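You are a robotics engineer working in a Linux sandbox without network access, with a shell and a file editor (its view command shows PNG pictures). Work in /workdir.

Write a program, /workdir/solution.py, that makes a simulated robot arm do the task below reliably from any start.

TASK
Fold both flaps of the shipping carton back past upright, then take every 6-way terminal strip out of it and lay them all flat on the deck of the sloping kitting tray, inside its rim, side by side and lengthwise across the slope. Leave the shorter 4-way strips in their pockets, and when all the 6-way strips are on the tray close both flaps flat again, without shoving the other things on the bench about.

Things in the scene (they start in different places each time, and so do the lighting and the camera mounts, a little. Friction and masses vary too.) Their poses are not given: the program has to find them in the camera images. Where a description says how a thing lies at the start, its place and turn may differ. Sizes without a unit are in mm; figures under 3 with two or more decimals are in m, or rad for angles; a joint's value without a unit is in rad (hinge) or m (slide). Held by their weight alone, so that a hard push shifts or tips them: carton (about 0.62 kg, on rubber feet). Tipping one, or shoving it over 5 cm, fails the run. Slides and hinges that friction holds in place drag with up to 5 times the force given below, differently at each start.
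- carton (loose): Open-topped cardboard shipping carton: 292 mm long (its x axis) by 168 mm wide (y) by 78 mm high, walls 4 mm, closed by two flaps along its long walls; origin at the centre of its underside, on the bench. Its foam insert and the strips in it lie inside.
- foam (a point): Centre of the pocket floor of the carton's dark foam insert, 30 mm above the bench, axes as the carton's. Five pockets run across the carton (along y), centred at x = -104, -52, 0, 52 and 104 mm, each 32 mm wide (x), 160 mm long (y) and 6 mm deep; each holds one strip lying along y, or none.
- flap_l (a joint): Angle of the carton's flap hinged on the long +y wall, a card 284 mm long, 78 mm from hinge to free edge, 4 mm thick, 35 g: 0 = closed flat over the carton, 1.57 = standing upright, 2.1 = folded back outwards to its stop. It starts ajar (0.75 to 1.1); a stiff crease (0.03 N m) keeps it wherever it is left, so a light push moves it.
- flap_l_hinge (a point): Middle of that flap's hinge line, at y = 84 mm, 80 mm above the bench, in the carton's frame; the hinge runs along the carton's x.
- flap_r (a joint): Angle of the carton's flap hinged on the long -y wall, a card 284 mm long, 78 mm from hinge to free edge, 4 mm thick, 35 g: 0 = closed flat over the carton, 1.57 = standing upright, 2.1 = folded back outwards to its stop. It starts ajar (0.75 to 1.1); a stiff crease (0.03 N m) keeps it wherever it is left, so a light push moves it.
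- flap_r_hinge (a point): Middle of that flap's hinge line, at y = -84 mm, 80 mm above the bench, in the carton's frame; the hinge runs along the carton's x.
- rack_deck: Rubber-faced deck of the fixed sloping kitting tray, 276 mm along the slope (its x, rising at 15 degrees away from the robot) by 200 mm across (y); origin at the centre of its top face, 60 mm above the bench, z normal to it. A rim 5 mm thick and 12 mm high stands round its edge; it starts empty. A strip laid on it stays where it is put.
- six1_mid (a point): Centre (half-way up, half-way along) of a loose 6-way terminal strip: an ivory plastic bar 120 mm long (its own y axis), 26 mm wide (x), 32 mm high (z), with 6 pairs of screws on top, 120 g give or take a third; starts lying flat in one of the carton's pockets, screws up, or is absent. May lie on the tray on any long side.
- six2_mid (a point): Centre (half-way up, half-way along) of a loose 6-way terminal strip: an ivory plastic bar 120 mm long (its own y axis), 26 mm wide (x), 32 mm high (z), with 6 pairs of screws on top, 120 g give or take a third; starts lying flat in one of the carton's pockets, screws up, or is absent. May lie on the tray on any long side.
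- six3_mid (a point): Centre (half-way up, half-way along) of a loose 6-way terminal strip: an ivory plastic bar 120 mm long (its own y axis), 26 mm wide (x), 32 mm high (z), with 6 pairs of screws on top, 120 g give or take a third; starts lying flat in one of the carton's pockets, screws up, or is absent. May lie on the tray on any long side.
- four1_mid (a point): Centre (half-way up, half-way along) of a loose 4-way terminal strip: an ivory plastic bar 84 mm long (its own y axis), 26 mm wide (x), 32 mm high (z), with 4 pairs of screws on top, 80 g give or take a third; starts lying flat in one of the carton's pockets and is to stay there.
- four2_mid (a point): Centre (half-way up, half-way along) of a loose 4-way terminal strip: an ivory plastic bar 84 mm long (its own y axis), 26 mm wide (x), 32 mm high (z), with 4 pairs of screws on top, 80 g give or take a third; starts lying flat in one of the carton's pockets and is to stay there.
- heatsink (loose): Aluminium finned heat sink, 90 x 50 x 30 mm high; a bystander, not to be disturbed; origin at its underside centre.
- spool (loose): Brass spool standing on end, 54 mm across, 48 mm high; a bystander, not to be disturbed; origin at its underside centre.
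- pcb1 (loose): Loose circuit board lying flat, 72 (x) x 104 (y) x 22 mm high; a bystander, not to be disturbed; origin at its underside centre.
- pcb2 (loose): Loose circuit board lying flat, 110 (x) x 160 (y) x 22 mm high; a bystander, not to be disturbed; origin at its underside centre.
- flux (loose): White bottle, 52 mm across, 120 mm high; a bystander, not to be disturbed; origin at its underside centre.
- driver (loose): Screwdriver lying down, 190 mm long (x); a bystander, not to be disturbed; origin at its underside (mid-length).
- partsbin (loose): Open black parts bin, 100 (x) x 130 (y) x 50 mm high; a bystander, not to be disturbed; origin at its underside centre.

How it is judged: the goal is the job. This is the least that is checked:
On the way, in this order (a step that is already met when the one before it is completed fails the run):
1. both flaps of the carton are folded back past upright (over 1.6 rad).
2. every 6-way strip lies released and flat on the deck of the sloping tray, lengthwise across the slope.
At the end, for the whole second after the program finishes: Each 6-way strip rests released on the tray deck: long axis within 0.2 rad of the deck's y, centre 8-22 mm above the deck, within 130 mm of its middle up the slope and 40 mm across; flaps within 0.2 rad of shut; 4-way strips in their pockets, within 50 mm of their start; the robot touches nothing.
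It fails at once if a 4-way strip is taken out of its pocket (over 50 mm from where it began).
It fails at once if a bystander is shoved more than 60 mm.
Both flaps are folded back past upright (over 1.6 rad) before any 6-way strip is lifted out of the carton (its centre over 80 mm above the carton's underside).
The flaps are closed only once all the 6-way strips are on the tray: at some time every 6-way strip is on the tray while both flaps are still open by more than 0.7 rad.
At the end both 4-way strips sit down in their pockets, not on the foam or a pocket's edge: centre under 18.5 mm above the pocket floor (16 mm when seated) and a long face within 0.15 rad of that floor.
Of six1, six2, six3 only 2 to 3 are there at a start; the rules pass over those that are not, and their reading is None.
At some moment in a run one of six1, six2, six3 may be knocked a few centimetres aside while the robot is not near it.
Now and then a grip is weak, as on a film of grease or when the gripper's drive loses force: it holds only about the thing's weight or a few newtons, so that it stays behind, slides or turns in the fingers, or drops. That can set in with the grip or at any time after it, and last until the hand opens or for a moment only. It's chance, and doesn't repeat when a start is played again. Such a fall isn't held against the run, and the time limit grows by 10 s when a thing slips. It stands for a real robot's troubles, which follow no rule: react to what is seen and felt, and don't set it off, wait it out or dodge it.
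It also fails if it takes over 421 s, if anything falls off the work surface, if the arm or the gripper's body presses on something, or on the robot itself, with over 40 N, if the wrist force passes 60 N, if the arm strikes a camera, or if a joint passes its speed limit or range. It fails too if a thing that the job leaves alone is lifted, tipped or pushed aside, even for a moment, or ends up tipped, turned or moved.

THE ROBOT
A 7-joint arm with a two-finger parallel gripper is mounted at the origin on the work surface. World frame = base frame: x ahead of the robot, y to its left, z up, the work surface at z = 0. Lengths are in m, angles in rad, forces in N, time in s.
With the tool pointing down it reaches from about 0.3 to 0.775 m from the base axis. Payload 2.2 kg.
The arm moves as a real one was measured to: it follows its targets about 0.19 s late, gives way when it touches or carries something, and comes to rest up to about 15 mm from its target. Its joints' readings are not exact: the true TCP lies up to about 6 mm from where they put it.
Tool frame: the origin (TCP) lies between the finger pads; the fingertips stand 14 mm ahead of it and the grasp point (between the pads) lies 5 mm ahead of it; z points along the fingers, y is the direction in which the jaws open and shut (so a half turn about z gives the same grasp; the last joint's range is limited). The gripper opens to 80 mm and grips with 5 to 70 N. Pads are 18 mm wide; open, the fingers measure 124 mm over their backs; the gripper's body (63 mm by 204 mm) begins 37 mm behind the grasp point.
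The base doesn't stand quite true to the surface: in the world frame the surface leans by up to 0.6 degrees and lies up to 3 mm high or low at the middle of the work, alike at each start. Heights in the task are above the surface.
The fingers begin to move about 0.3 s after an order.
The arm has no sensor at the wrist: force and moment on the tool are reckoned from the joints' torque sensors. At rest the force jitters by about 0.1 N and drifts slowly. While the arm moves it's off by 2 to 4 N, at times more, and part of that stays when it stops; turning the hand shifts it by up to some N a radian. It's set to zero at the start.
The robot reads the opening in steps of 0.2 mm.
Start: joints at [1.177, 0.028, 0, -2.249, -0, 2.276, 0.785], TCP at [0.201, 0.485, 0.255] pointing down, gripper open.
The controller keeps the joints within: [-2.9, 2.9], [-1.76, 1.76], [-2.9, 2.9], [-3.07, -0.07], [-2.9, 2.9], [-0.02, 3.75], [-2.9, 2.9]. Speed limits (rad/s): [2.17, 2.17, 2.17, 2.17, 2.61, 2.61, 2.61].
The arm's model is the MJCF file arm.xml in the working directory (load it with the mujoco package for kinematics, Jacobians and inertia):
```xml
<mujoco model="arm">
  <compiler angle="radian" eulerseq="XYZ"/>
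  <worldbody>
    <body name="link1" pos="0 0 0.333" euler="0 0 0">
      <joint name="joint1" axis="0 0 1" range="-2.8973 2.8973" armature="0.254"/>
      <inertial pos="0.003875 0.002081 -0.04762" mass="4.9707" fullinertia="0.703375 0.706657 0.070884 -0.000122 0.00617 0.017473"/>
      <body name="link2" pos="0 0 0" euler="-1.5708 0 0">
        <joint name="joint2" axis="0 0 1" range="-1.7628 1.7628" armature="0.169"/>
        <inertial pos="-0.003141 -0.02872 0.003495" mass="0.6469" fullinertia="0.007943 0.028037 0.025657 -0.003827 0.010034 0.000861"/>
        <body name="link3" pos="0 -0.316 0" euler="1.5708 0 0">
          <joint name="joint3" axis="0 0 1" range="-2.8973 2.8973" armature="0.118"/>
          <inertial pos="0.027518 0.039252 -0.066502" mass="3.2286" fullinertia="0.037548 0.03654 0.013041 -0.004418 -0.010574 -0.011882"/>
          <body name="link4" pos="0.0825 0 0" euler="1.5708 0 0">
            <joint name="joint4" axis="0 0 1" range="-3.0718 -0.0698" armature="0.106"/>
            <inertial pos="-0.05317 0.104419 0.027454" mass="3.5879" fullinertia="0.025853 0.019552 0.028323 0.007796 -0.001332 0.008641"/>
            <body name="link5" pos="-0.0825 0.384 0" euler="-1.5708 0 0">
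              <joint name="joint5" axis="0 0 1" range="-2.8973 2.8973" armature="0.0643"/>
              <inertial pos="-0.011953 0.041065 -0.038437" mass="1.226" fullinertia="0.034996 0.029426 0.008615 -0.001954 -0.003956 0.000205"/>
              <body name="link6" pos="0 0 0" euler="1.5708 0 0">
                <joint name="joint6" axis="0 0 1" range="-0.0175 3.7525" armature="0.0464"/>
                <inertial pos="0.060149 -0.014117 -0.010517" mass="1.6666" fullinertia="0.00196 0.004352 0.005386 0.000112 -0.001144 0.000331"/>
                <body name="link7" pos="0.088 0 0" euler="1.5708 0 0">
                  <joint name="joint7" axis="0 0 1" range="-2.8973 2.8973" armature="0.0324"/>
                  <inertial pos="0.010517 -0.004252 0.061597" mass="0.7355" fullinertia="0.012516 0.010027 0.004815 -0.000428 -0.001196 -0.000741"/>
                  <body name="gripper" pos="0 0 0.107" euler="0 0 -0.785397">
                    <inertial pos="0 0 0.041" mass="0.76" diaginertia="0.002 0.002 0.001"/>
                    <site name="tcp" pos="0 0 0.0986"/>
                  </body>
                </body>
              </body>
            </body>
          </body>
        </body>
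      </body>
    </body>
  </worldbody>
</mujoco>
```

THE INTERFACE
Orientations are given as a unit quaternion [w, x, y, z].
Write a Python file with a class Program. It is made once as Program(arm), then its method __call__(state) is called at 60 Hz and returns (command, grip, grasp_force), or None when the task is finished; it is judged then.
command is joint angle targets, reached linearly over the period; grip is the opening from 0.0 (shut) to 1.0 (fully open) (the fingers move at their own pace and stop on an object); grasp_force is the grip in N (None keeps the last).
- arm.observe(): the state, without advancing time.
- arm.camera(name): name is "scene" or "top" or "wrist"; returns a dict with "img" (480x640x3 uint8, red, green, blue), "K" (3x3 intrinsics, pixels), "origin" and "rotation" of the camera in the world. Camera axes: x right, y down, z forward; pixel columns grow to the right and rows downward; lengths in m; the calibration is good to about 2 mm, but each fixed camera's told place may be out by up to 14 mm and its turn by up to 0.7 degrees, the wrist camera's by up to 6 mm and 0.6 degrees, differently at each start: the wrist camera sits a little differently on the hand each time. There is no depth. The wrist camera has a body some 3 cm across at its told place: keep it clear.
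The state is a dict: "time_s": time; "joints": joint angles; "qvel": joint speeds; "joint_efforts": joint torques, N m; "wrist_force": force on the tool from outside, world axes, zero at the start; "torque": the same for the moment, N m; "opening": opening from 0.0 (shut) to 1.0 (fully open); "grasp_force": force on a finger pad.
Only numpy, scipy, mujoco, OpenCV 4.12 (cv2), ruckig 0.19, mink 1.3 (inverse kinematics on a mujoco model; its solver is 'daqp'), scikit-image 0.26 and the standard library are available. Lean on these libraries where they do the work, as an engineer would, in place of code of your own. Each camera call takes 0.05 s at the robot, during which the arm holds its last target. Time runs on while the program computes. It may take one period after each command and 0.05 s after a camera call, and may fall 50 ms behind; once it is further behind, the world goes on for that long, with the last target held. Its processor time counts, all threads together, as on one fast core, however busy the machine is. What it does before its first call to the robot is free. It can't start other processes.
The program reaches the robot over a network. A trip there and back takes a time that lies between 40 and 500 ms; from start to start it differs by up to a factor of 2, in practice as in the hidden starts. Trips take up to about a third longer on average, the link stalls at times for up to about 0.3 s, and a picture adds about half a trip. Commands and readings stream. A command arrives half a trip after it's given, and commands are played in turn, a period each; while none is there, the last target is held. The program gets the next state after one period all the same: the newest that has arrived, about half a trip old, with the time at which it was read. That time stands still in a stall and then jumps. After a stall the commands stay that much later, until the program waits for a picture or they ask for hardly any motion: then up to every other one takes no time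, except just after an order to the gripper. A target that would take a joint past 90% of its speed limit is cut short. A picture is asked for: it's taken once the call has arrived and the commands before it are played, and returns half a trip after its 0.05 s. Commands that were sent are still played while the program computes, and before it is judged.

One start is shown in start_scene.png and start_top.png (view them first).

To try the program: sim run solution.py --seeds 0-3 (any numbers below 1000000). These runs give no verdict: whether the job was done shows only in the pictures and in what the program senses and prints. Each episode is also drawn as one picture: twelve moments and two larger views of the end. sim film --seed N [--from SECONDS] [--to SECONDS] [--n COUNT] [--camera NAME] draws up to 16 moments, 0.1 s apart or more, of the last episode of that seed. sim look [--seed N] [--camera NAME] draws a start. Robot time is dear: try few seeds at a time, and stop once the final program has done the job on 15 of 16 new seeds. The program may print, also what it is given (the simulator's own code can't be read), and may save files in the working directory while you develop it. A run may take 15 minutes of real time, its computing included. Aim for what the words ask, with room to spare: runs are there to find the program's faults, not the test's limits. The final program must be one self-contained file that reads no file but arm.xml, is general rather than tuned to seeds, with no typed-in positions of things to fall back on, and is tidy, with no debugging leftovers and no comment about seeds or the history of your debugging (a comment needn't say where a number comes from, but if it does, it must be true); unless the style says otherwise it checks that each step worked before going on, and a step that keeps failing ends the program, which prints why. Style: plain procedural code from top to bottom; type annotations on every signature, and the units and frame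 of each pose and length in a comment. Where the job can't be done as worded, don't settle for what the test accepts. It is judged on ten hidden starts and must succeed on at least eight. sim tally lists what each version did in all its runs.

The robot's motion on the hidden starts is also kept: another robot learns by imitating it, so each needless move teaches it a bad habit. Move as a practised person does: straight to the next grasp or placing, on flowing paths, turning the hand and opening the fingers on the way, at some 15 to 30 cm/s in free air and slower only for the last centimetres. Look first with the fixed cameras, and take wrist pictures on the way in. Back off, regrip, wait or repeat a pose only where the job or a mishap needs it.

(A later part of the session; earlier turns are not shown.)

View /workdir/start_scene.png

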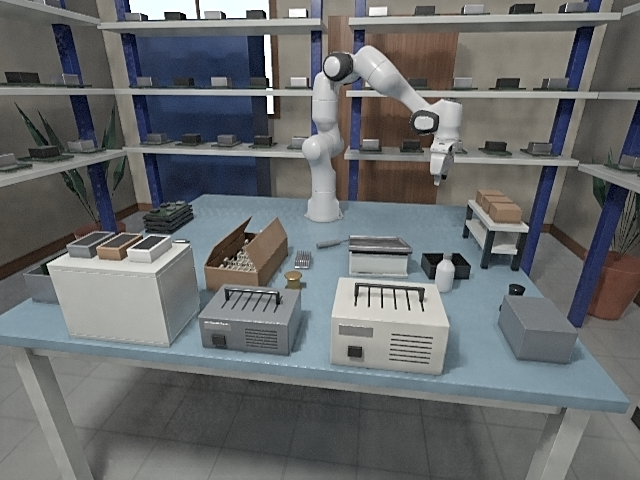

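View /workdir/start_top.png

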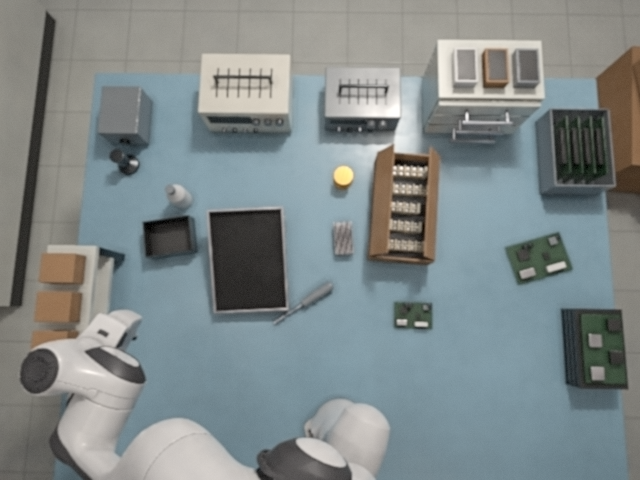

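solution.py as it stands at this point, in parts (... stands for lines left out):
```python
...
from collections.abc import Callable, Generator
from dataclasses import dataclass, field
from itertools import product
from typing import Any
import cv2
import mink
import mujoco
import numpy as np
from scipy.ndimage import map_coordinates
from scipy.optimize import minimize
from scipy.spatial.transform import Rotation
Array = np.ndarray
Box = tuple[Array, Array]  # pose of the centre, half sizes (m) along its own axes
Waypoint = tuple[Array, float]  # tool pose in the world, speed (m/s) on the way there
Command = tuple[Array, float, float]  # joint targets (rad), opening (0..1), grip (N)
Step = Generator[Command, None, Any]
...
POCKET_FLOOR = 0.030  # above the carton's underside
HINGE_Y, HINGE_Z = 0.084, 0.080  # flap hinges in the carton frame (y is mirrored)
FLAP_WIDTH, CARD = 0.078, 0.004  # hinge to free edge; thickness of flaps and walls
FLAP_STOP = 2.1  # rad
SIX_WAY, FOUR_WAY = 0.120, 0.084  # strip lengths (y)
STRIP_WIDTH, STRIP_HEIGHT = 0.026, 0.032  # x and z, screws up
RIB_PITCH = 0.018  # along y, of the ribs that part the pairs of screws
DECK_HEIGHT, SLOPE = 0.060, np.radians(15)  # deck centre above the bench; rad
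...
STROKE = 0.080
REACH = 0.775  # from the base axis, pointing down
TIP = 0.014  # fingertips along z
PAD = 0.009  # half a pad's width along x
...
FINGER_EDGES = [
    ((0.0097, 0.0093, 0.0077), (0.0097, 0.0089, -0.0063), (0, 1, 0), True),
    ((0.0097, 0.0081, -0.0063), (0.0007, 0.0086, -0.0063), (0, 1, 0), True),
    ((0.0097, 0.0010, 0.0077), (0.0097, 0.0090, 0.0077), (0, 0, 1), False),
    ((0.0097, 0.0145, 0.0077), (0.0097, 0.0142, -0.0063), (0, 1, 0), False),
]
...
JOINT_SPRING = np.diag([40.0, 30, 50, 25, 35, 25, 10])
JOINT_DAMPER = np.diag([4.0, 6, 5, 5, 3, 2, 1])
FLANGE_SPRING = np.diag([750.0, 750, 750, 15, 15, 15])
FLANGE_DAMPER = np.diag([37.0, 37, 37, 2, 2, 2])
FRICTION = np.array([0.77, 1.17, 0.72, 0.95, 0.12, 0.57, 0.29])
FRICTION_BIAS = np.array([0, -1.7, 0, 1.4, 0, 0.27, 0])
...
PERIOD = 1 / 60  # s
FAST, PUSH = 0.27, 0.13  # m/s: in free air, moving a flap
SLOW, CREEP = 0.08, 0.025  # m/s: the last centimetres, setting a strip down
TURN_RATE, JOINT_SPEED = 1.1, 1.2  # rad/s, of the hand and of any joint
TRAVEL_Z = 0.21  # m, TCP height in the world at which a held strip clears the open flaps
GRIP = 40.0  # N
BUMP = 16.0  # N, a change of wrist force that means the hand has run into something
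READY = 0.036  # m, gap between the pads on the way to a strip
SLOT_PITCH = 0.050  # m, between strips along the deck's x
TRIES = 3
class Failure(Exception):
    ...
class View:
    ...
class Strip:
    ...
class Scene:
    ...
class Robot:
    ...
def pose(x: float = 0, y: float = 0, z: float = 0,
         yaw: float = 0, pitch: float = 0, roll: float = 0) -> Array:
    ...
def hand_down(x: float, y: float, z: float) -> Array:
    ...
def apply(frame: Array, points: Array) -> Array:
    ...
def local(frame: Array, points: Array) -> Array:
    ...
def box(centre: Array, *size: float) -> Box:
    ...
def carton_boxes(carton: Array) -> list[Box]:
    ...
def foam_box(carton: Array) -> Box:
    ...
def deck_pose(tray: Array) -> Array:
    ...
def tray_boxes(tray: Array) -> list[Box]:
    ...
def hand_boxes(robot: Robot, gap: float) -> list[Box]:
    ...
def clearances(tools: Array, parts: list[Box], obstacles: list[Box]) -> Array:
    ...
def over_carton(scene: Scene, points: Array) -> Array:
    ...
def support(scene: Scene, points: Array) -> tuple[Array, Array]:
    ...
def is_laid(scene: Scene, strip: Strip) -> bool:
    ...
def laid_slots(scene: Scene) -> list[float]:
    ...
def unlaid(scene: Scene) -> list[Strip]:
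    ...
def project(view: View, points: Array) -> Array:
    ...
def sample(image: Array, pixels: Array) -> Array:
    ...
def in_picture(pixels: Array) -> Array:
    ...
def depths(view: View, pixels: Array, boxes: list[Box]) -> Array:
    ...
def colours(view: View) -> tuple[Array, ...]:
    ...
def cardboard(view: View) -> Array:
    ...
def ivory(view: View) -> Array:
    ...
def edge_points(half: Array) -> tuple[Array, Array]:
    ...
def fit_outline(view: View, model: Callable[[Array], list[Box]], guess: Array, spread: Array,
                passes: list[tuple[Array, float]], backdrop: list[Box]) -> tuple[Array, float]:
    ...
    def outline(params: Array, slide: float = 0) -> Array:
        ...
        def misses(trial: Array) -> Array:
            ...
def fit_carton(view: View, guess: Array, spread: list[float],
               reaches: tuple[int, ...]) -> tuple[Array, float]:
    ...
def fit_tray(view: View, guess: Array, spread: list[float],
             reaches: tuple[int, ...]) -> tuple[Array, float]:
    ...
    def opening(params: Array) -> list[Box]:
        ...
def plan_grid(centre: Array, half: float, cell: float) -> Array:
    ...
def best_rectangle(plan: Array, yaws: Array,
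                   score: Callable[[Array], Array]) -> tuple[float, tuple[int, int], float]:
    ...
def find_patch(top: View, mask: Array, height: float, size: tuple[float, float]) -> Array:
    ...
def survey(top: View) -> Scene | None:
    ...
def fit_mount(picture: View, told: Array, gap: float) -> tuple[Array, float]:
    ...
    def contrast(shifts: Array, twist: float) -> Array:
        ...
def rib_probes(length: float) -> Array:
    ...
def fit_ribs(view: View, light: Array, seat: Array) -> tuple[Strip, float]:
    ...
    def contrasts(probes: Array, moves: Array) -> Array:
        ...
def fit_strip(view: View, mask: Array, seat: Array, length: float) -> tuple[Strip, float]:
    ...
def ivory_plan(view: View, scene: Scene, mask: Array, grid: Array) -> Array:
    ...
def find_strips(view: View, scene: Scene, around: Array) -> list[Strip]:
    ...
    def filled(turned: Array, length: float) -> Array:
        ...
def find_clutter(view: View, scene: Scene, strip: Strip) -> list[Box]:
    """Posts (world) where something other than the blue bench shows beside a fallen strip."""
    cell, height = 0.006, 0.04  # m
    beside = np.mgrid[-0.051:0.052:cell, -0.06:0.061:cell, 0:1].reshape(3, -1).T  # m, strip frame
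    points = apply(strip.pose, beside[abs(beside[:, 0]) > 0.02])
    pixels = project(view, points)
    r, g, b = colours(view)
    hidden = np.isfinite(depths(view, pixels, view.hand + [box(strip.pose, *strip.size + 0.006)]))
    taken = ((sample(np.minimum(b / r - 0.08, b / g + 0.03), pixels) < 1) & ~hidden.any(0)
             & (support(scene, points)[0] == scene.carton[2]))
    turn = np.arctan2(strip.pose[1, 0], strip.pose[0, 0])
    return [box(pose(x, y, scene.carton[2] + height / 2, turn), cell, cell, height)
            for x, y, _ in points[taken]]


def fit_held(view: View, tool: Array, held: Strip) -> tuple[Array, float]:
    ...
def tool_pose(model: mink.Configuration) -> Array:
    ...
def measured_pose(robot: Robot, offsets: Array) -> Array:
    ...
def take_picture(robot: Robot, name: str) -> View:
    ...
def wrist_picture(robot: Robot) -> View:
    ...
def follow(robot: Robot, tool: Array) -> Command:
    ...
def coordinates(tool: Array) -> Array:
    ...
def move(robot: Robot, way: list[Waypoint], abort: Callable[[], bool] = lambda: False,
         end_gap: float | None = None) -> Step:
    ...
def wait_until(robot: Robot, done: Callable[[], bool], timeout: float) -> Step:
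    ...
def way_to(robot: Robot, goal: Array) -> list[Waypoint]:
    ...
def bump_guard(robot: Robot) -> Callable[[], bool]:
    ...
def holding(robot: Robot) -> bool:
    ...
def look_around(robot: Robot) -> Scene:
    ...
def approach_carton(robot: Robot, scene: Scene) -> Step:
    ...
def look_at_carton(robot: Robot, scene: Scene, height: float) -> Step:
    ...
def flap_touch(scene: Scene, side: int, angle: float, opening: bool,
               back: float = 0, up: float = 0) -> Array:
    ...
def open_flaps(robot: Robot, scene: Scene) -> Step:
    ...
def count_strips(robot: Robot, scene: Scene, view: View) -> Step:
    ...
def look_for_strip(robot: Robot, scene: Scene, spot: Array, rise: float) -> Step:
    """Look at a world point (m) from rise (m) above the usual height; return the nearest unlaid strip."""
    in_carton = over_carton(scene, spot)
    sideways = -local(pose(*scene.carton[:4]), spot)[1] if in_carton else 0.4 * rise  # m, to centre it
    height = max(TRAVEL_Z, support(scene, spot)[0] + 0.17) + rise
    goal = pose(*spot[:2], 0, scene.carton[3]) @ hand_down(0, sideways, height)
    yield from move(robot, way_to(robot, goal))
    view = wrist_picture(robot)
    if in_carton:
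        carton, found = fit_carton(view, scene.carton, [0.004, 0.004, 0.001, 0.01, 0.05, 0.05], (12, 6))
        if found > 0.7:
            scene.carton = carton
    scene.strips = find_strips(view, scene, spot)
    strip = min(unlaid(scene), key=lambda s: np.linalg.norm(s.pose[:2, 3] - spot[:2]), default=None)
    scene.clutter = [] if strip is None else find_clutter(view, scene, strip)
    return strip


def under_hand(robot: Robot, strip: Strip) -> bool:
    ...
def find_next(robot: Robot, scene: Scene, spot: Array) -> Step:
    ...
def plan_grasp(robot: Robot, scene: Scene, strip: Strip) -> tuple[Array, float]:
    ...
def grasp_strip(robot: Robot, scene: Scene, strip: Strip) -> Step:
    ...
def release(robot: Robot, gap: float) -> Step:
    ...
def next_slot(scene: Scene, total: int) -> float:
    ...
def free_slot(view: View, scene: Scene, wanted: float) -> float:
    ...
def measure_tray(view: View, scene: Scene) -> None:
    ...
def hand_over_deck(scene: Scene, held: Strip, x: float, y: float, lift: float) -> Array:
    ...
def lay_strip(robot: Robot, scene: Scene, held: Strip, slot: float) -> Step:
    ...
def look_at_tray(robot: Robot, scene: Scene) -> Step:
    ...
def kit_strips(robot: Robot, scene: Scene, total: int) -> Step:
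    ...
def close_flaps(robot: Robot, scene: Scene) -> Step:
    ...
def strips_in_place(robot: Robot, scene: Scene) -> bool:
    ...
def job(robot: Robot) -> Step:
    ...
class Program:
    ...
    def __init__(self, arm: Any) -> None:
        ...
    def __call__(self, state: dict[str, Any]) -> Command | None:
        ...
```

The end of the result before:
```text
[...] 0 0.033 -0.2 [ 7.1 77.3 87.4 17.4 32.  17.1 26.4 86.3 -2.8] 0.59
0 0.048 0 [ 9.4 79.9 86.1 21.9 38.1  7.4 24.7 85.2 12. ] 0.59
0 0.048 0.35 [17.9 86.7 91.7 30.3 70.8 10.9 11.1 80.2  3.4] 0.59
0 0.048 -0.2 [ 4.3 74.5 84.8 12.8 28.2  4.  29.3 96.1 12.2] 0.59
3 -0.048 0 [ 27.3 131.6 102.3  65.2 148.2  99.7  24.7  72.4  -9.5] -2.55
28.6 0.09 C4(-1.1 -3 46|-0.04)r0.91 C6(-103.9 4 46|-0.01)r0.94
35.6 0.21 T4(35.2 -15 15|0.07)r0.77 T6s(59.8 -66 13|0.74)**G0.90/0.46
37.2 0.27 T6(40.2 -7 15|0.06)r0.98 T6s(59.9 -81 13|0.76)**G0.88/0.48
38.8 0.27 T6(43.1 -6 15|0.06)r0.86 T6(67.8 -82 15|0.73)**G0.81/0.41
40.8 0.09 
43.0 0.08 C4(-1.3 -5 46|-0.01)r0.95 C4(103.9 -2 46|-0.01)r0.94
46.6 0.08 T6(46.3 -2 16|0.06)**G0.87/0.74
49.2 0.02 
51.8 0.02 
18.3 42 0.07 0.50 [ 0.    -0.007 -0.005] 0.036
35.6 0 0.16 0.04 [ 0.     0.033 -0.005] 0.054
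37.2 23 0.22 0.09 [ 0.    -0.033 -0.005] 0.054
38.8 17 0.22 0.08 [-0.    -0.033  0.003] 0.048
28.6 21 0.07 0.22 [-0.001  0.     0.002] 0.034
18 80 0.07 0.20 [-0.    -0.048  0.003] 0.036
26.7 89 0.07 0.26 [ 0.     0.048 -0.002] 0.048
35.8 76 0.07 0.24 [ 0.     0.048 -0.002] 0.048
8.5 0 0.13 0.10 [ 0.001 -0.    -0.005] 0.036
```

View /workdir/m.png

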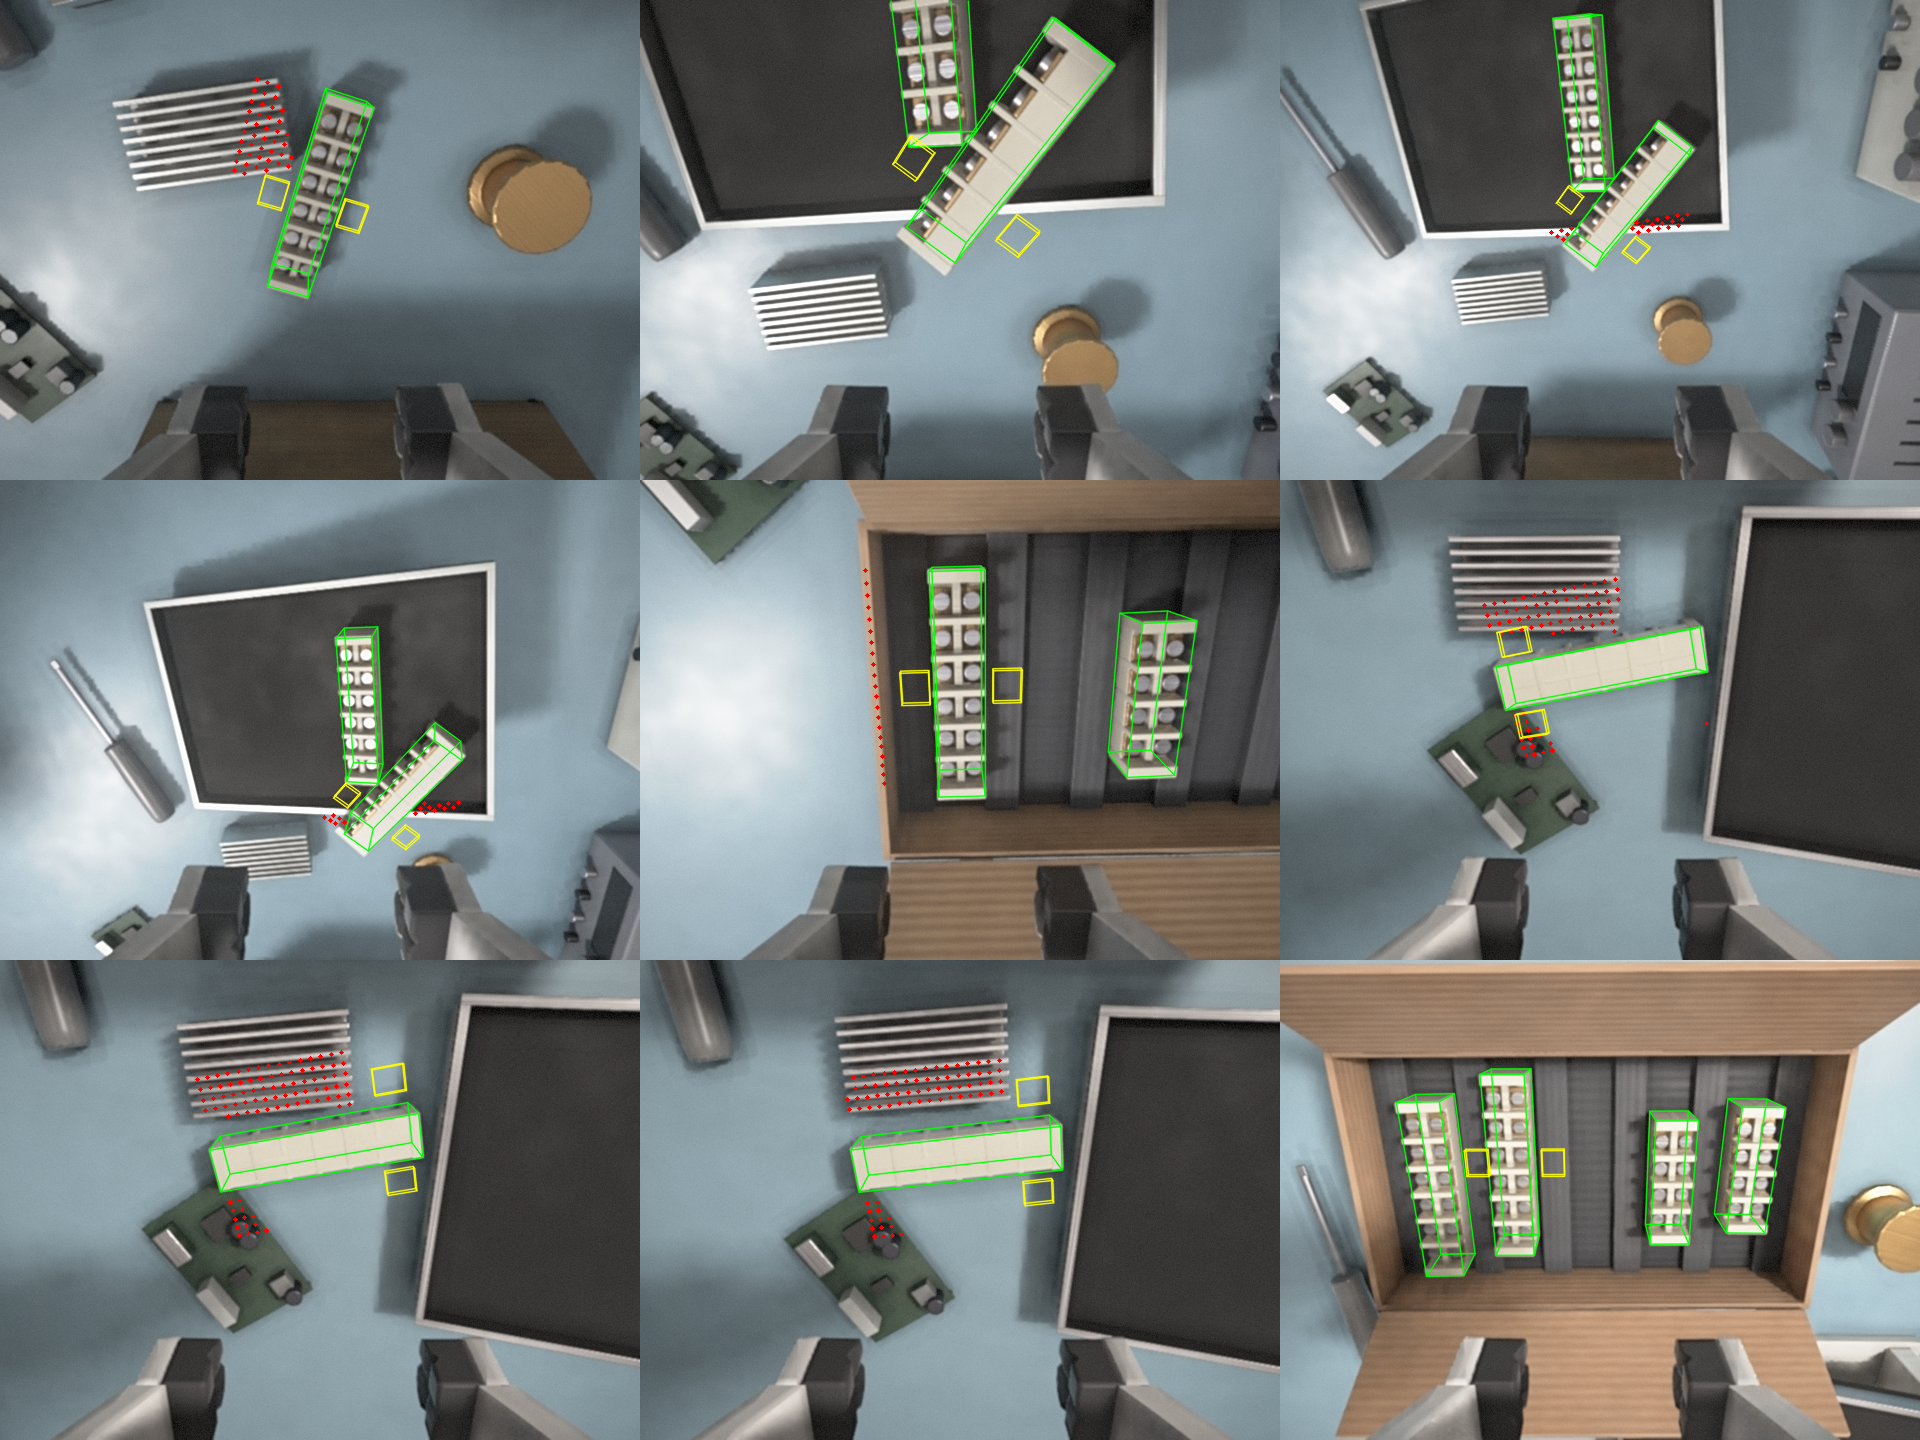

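```bash
cd /workdir && python - <<'E'
s=open('solution.py').read()
def rep(a,b):
    global s
    assert s.count(a)==1,a
    s=s.replace(a,b)
rep('''    scene.clutter = [] if strip is None else find_clutter(view, scene, strip)
''','''    on_bench = strip is not None and support(scene, strip.pose[:3, 3])[0] == scene.carton[2]
    scene.clutter = find_clutter(view, scene, strip) if on_bench else []
''')
rep('''    taken = ((sample(np.minimum(b / r - 0.08, b / g + 0.03), pixels) < 1) & ~hidden.any(0)
             & (support(scene, points)[0] == scene.carton[2]))
''','''    taken = (sample(np.minimum(b / r - 0.08, b / g + 0.03), pixels) < 1) & ~hidden.any(0)
''')
open('solution.py','w').write(s)
E
cat solution.py hook.py > dev.py; sim run dev.py --seeds 22-25 > o.txt; grep -vE "wait| tray \[| carton \[" o.txt
```

```text
seed 22: ran (56.21 s, 1.57 s of it while the program computed)
  peaks (forces smoothed over 0.04 s; joint_speed as a share of its limit): {'wrist_N': 9.8, 'joint_speed': 0.36}
  printed:
    rec c9ad93
    9.4 C4(-104 3 46|-0.02 0.00) C4(-52 -7 46|-0.00 0.00) C6(-1 -3 46|0.00 0.00) C6(104 8 46|0.00 0.00) C6(52 -10 46|0.01 0.00)
       grasp tip [-0.  0. -5.] axis [-0.  0. -1.] gap 0.036
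    12.0   WEAK 14.097245782613754
    12.8   move ok=False dF 4.6
    the strip slipped out of the fingers; going back for it
    13.8 C4(-104 3 46|-0.00 0.00) C4(-52 -6 46|-0.00 0.00) C6(-1 -3 46|-0.00 0.00) C6(104 8 46|0.00 0.00) C6(52 -10 46|-0.00 0.00)
       grasp tip [-0.  0. -5.] axis [-0.  0. -1.] gap 0.036
    16.1   WEAK 12.655991613864899
    16.9   move ok=False dF 3.9
    the strip slipped out of the fingers; going back for it
    17.8 C4(-103 3 46|-0.01 0.00) C4(-52 -6 46|-0.01 0.00) C6(1 -3 46|-0.00 0.00) C6(103 9 46|0.00 0.00) C6(52 -10 46|-0.00 0.00)
       grasp tip [ 0. -0. -5.] axis [ 0. -0. -1.] gap 0.034
       held turn 0.15
       slot -0.070 wanted -0.070
    24.6   move ok=True dF 11.6
    27.9 C4(-101 4 46|0.02 0.00) C4(-51 -6 46|-0.01 0.00) C6(104 10 46|-0.00 0.00) C6(52 -9 46|0.01 0.00)
       grasp tip [-0. -0. -5.] axis [-0.  0. -1.] gap 0.036
       held turn 0.15
       slot -0.020 wanted -0.020
    34.8   move ok=False dF 27.3
    38.0 C4(-51 -6 46|0.00 0.00) C6(105 9 46|0.01 0.00)
       grasp tip [ 1. -0.  2.] axis [-0.    -0.1   -0.995] gap 0.034
       held turn 0.00
       slot 0.030 wanted 0.030
    44.8   move ok=False dF 22.1
    46.7 T6(-21 -6 15|-0.00 -0.00) T6(-70 -4 15|-0.01 -0.00) T6(29 -5 15|0.01 -0.00)
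    done: 3 strips are on the tray and the carton is closed
    offsets [ 0.02  -0.002  0.034]
seed 23: ran (52.36 s, 1.29 s of it while the program computed)
  peaks (forces smoothed over 0.04 s; joint_speed as a share of its limit): {'wrist_N': 6.34, 'joint_speed': 0.38}
  printed:
    rec 3cef28
    6.8   move ok=True dF 9.6
    8.6 C4(-103 -2 46|-0.01 0.00) C4(103 9 46|-0.02 0.00) C6(-52 -5 46|0.01 0.00) C6(0 3 46|0.01 0.00) C6(52 2 46|-0.00 0.00)
       grasp tip [-0. -0. -5.] axis [ 0.     0.1   -0.995] gap 0.036
       held turn 0.15
       slot -0.070 wanted -0.070
    19.6 C4(-105 -2 46|0.01 0.00) C4(103 8 46|-0.01 0.00) C6(-52 -5 46|0.02 0.00) C6(52 1 46|-0.01 0.00)
       grasp tip [ 0.  -0.  -1.5] axis [ 0. -0. -1.] gap 0.036
       held turn 0.00
       slot -0.020 wanted -0.020
    30.2 C4(-104 -2 46|-0.01 0.00) C4(105 7 46|-0.03 0.00) C6(-51 -5 46|0.02 0.00)
       grasp tip [ 0. -0. -5.] axis [ 0. -0. -1.] gap 0.036
       held turn 0.00
       slot 0.030 wanted 0.030
    39.4 T6(-20 6 15|-0.01 0.00) T6(-69 3 15|-0.00 -0.00) T6(31 6 15|-0.00 0.00)
    45.4   move ok=True dF 8.1
    a strip has moved on the tray; going back to look
    50.3 T6(-38 4 15|0.11 -0.00) T6(-6 -29 15|-0.00 -0.00) T6(-70 4 15|0.00 0.00)
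    done: 3 strips are on the tray and the carton is closed
    offsets [0.03  0.003 0.028]
seed 24: ran (43.71 s, 0.77 s of it while the program computed)
  peaks (forces smoothed over 0.04 s; joint_speed as a share of its limit): {'wrist_N': 7.74, 'joint_speed': 0.38}
  printed:
    rec 081218
    9.9 C4(104 6 46|0.01 0.00) C4(52 6 46|-0.01 0.00) C6(-1 -2 46|-0.00 0.00) C6(-104 5 46|0.02 0.00)
       grasp tip [-0.  0. -5.] axis [-0.  0. -1.] gap 0.036
       held turn 0.15
       slot -0.020 wanted -0.020
    17.4   move ok=True dF 9.1
    21.1 C4(51 6 46|-0.02 0.00) C6(-104 6 46|0.02 0.00)
       grasp tip [-1.  0.  2.] axis [-0.  0. -1.] gap 0.034
       held turn 0.00
       slot 0.030 wanted 0.030
    28.5   move ok=True dF 11.4
    30.7 T6(-19 -6 15|-0.00 0.00) T6(30 -3 15|-0.00 0.00)
    a strip has moved on the tray; going back to look
    41.7 T6(-20 -6 15|-0.01 0.00) T6(38 -30 15|0.03 -0.00)
    done: 2 strips are on the tray and the carton is closed
    offsets [0.023 0.001 0.01 ]
seed 25: ran (53.56 s, 1.36 s of it while the program computed)
  peaks (forces smoothed over 0.04 s; joint_speed as a share of its limit): {'wrist_N': 7.37, 'joint_speed': 0.38}
  printed:
    rec de2d57
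    7.9 C4(-104 6 46|-0.00 0.00) C4(51 4 46|0.01 0.00) C6(-51 -9 46|0.00 0.00) C6(1 -5 46|0.01 0.00) C6(104 3 46|0.00 0.00)
       grasp tip [-0. -0. -5.] axis [ 0. -0. -1.] gap 0.034
       held turn 0.15
       slot -0.047 wanted -0.047
    15.3   move ok=True dF 8.4
    19.2 C4(-104 6 46|-0.00 0.00) C4(52 4 46|0.00 0.00) C6(-51 -9 46|-0.00 0.00) C6(106 2 46|-0.00 0.00)
       grasp tip [-0. -0. -5.] axis [-0.  0. -1.] gap 0.036
    21.5   WEAK 13.044955283403397
    22.3   move ok=False dF 4.9
    the strip slipped out of the fingers; going back for it
    23.3 C4(-105 7 46|0.00 0.00) C4(52 6 46|-0.01 0.00) C6(-51 -7 46|0.01 0.00) C6(106 4 46|-0.00 0.00)
       grasp tip [-0. -0. -5.] axis [ 0. -0. -1.] gap 0.036
    28.5   move ok=True dF 9.2
       held turn 0.15
       slot 0.003 wanted 0.003
    34.5 C4(51 4 46|0.01 0.00) C6(105 2 46|0.00 0.00)
       grasp tip [-1. -0.  2.] axis [ 0. -0. -1.] gap 0.034
       held turn 0.15
       slot 0.053 wanted 0.053
    43.6 T6(-47 3 15|0.01 -0.00) T6(3 4 15|-0.01 -0.00) T6(51 7 15|0.01 -0.00)
    done: 3 strips are on the tray and the carton is closed
    offsets [0.013 0.    0.013]
seed 22 drawn, picture: /workdir/pics/film_44_22.png
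seed 23 drawn, picture: /workdir/pics/film_44_23.png
seed 24 drawn, picture: /workdir/pics/film_44_24.png
seed 25 drawn, picture: /workdir/pics/film_44_25.png
4 run
```

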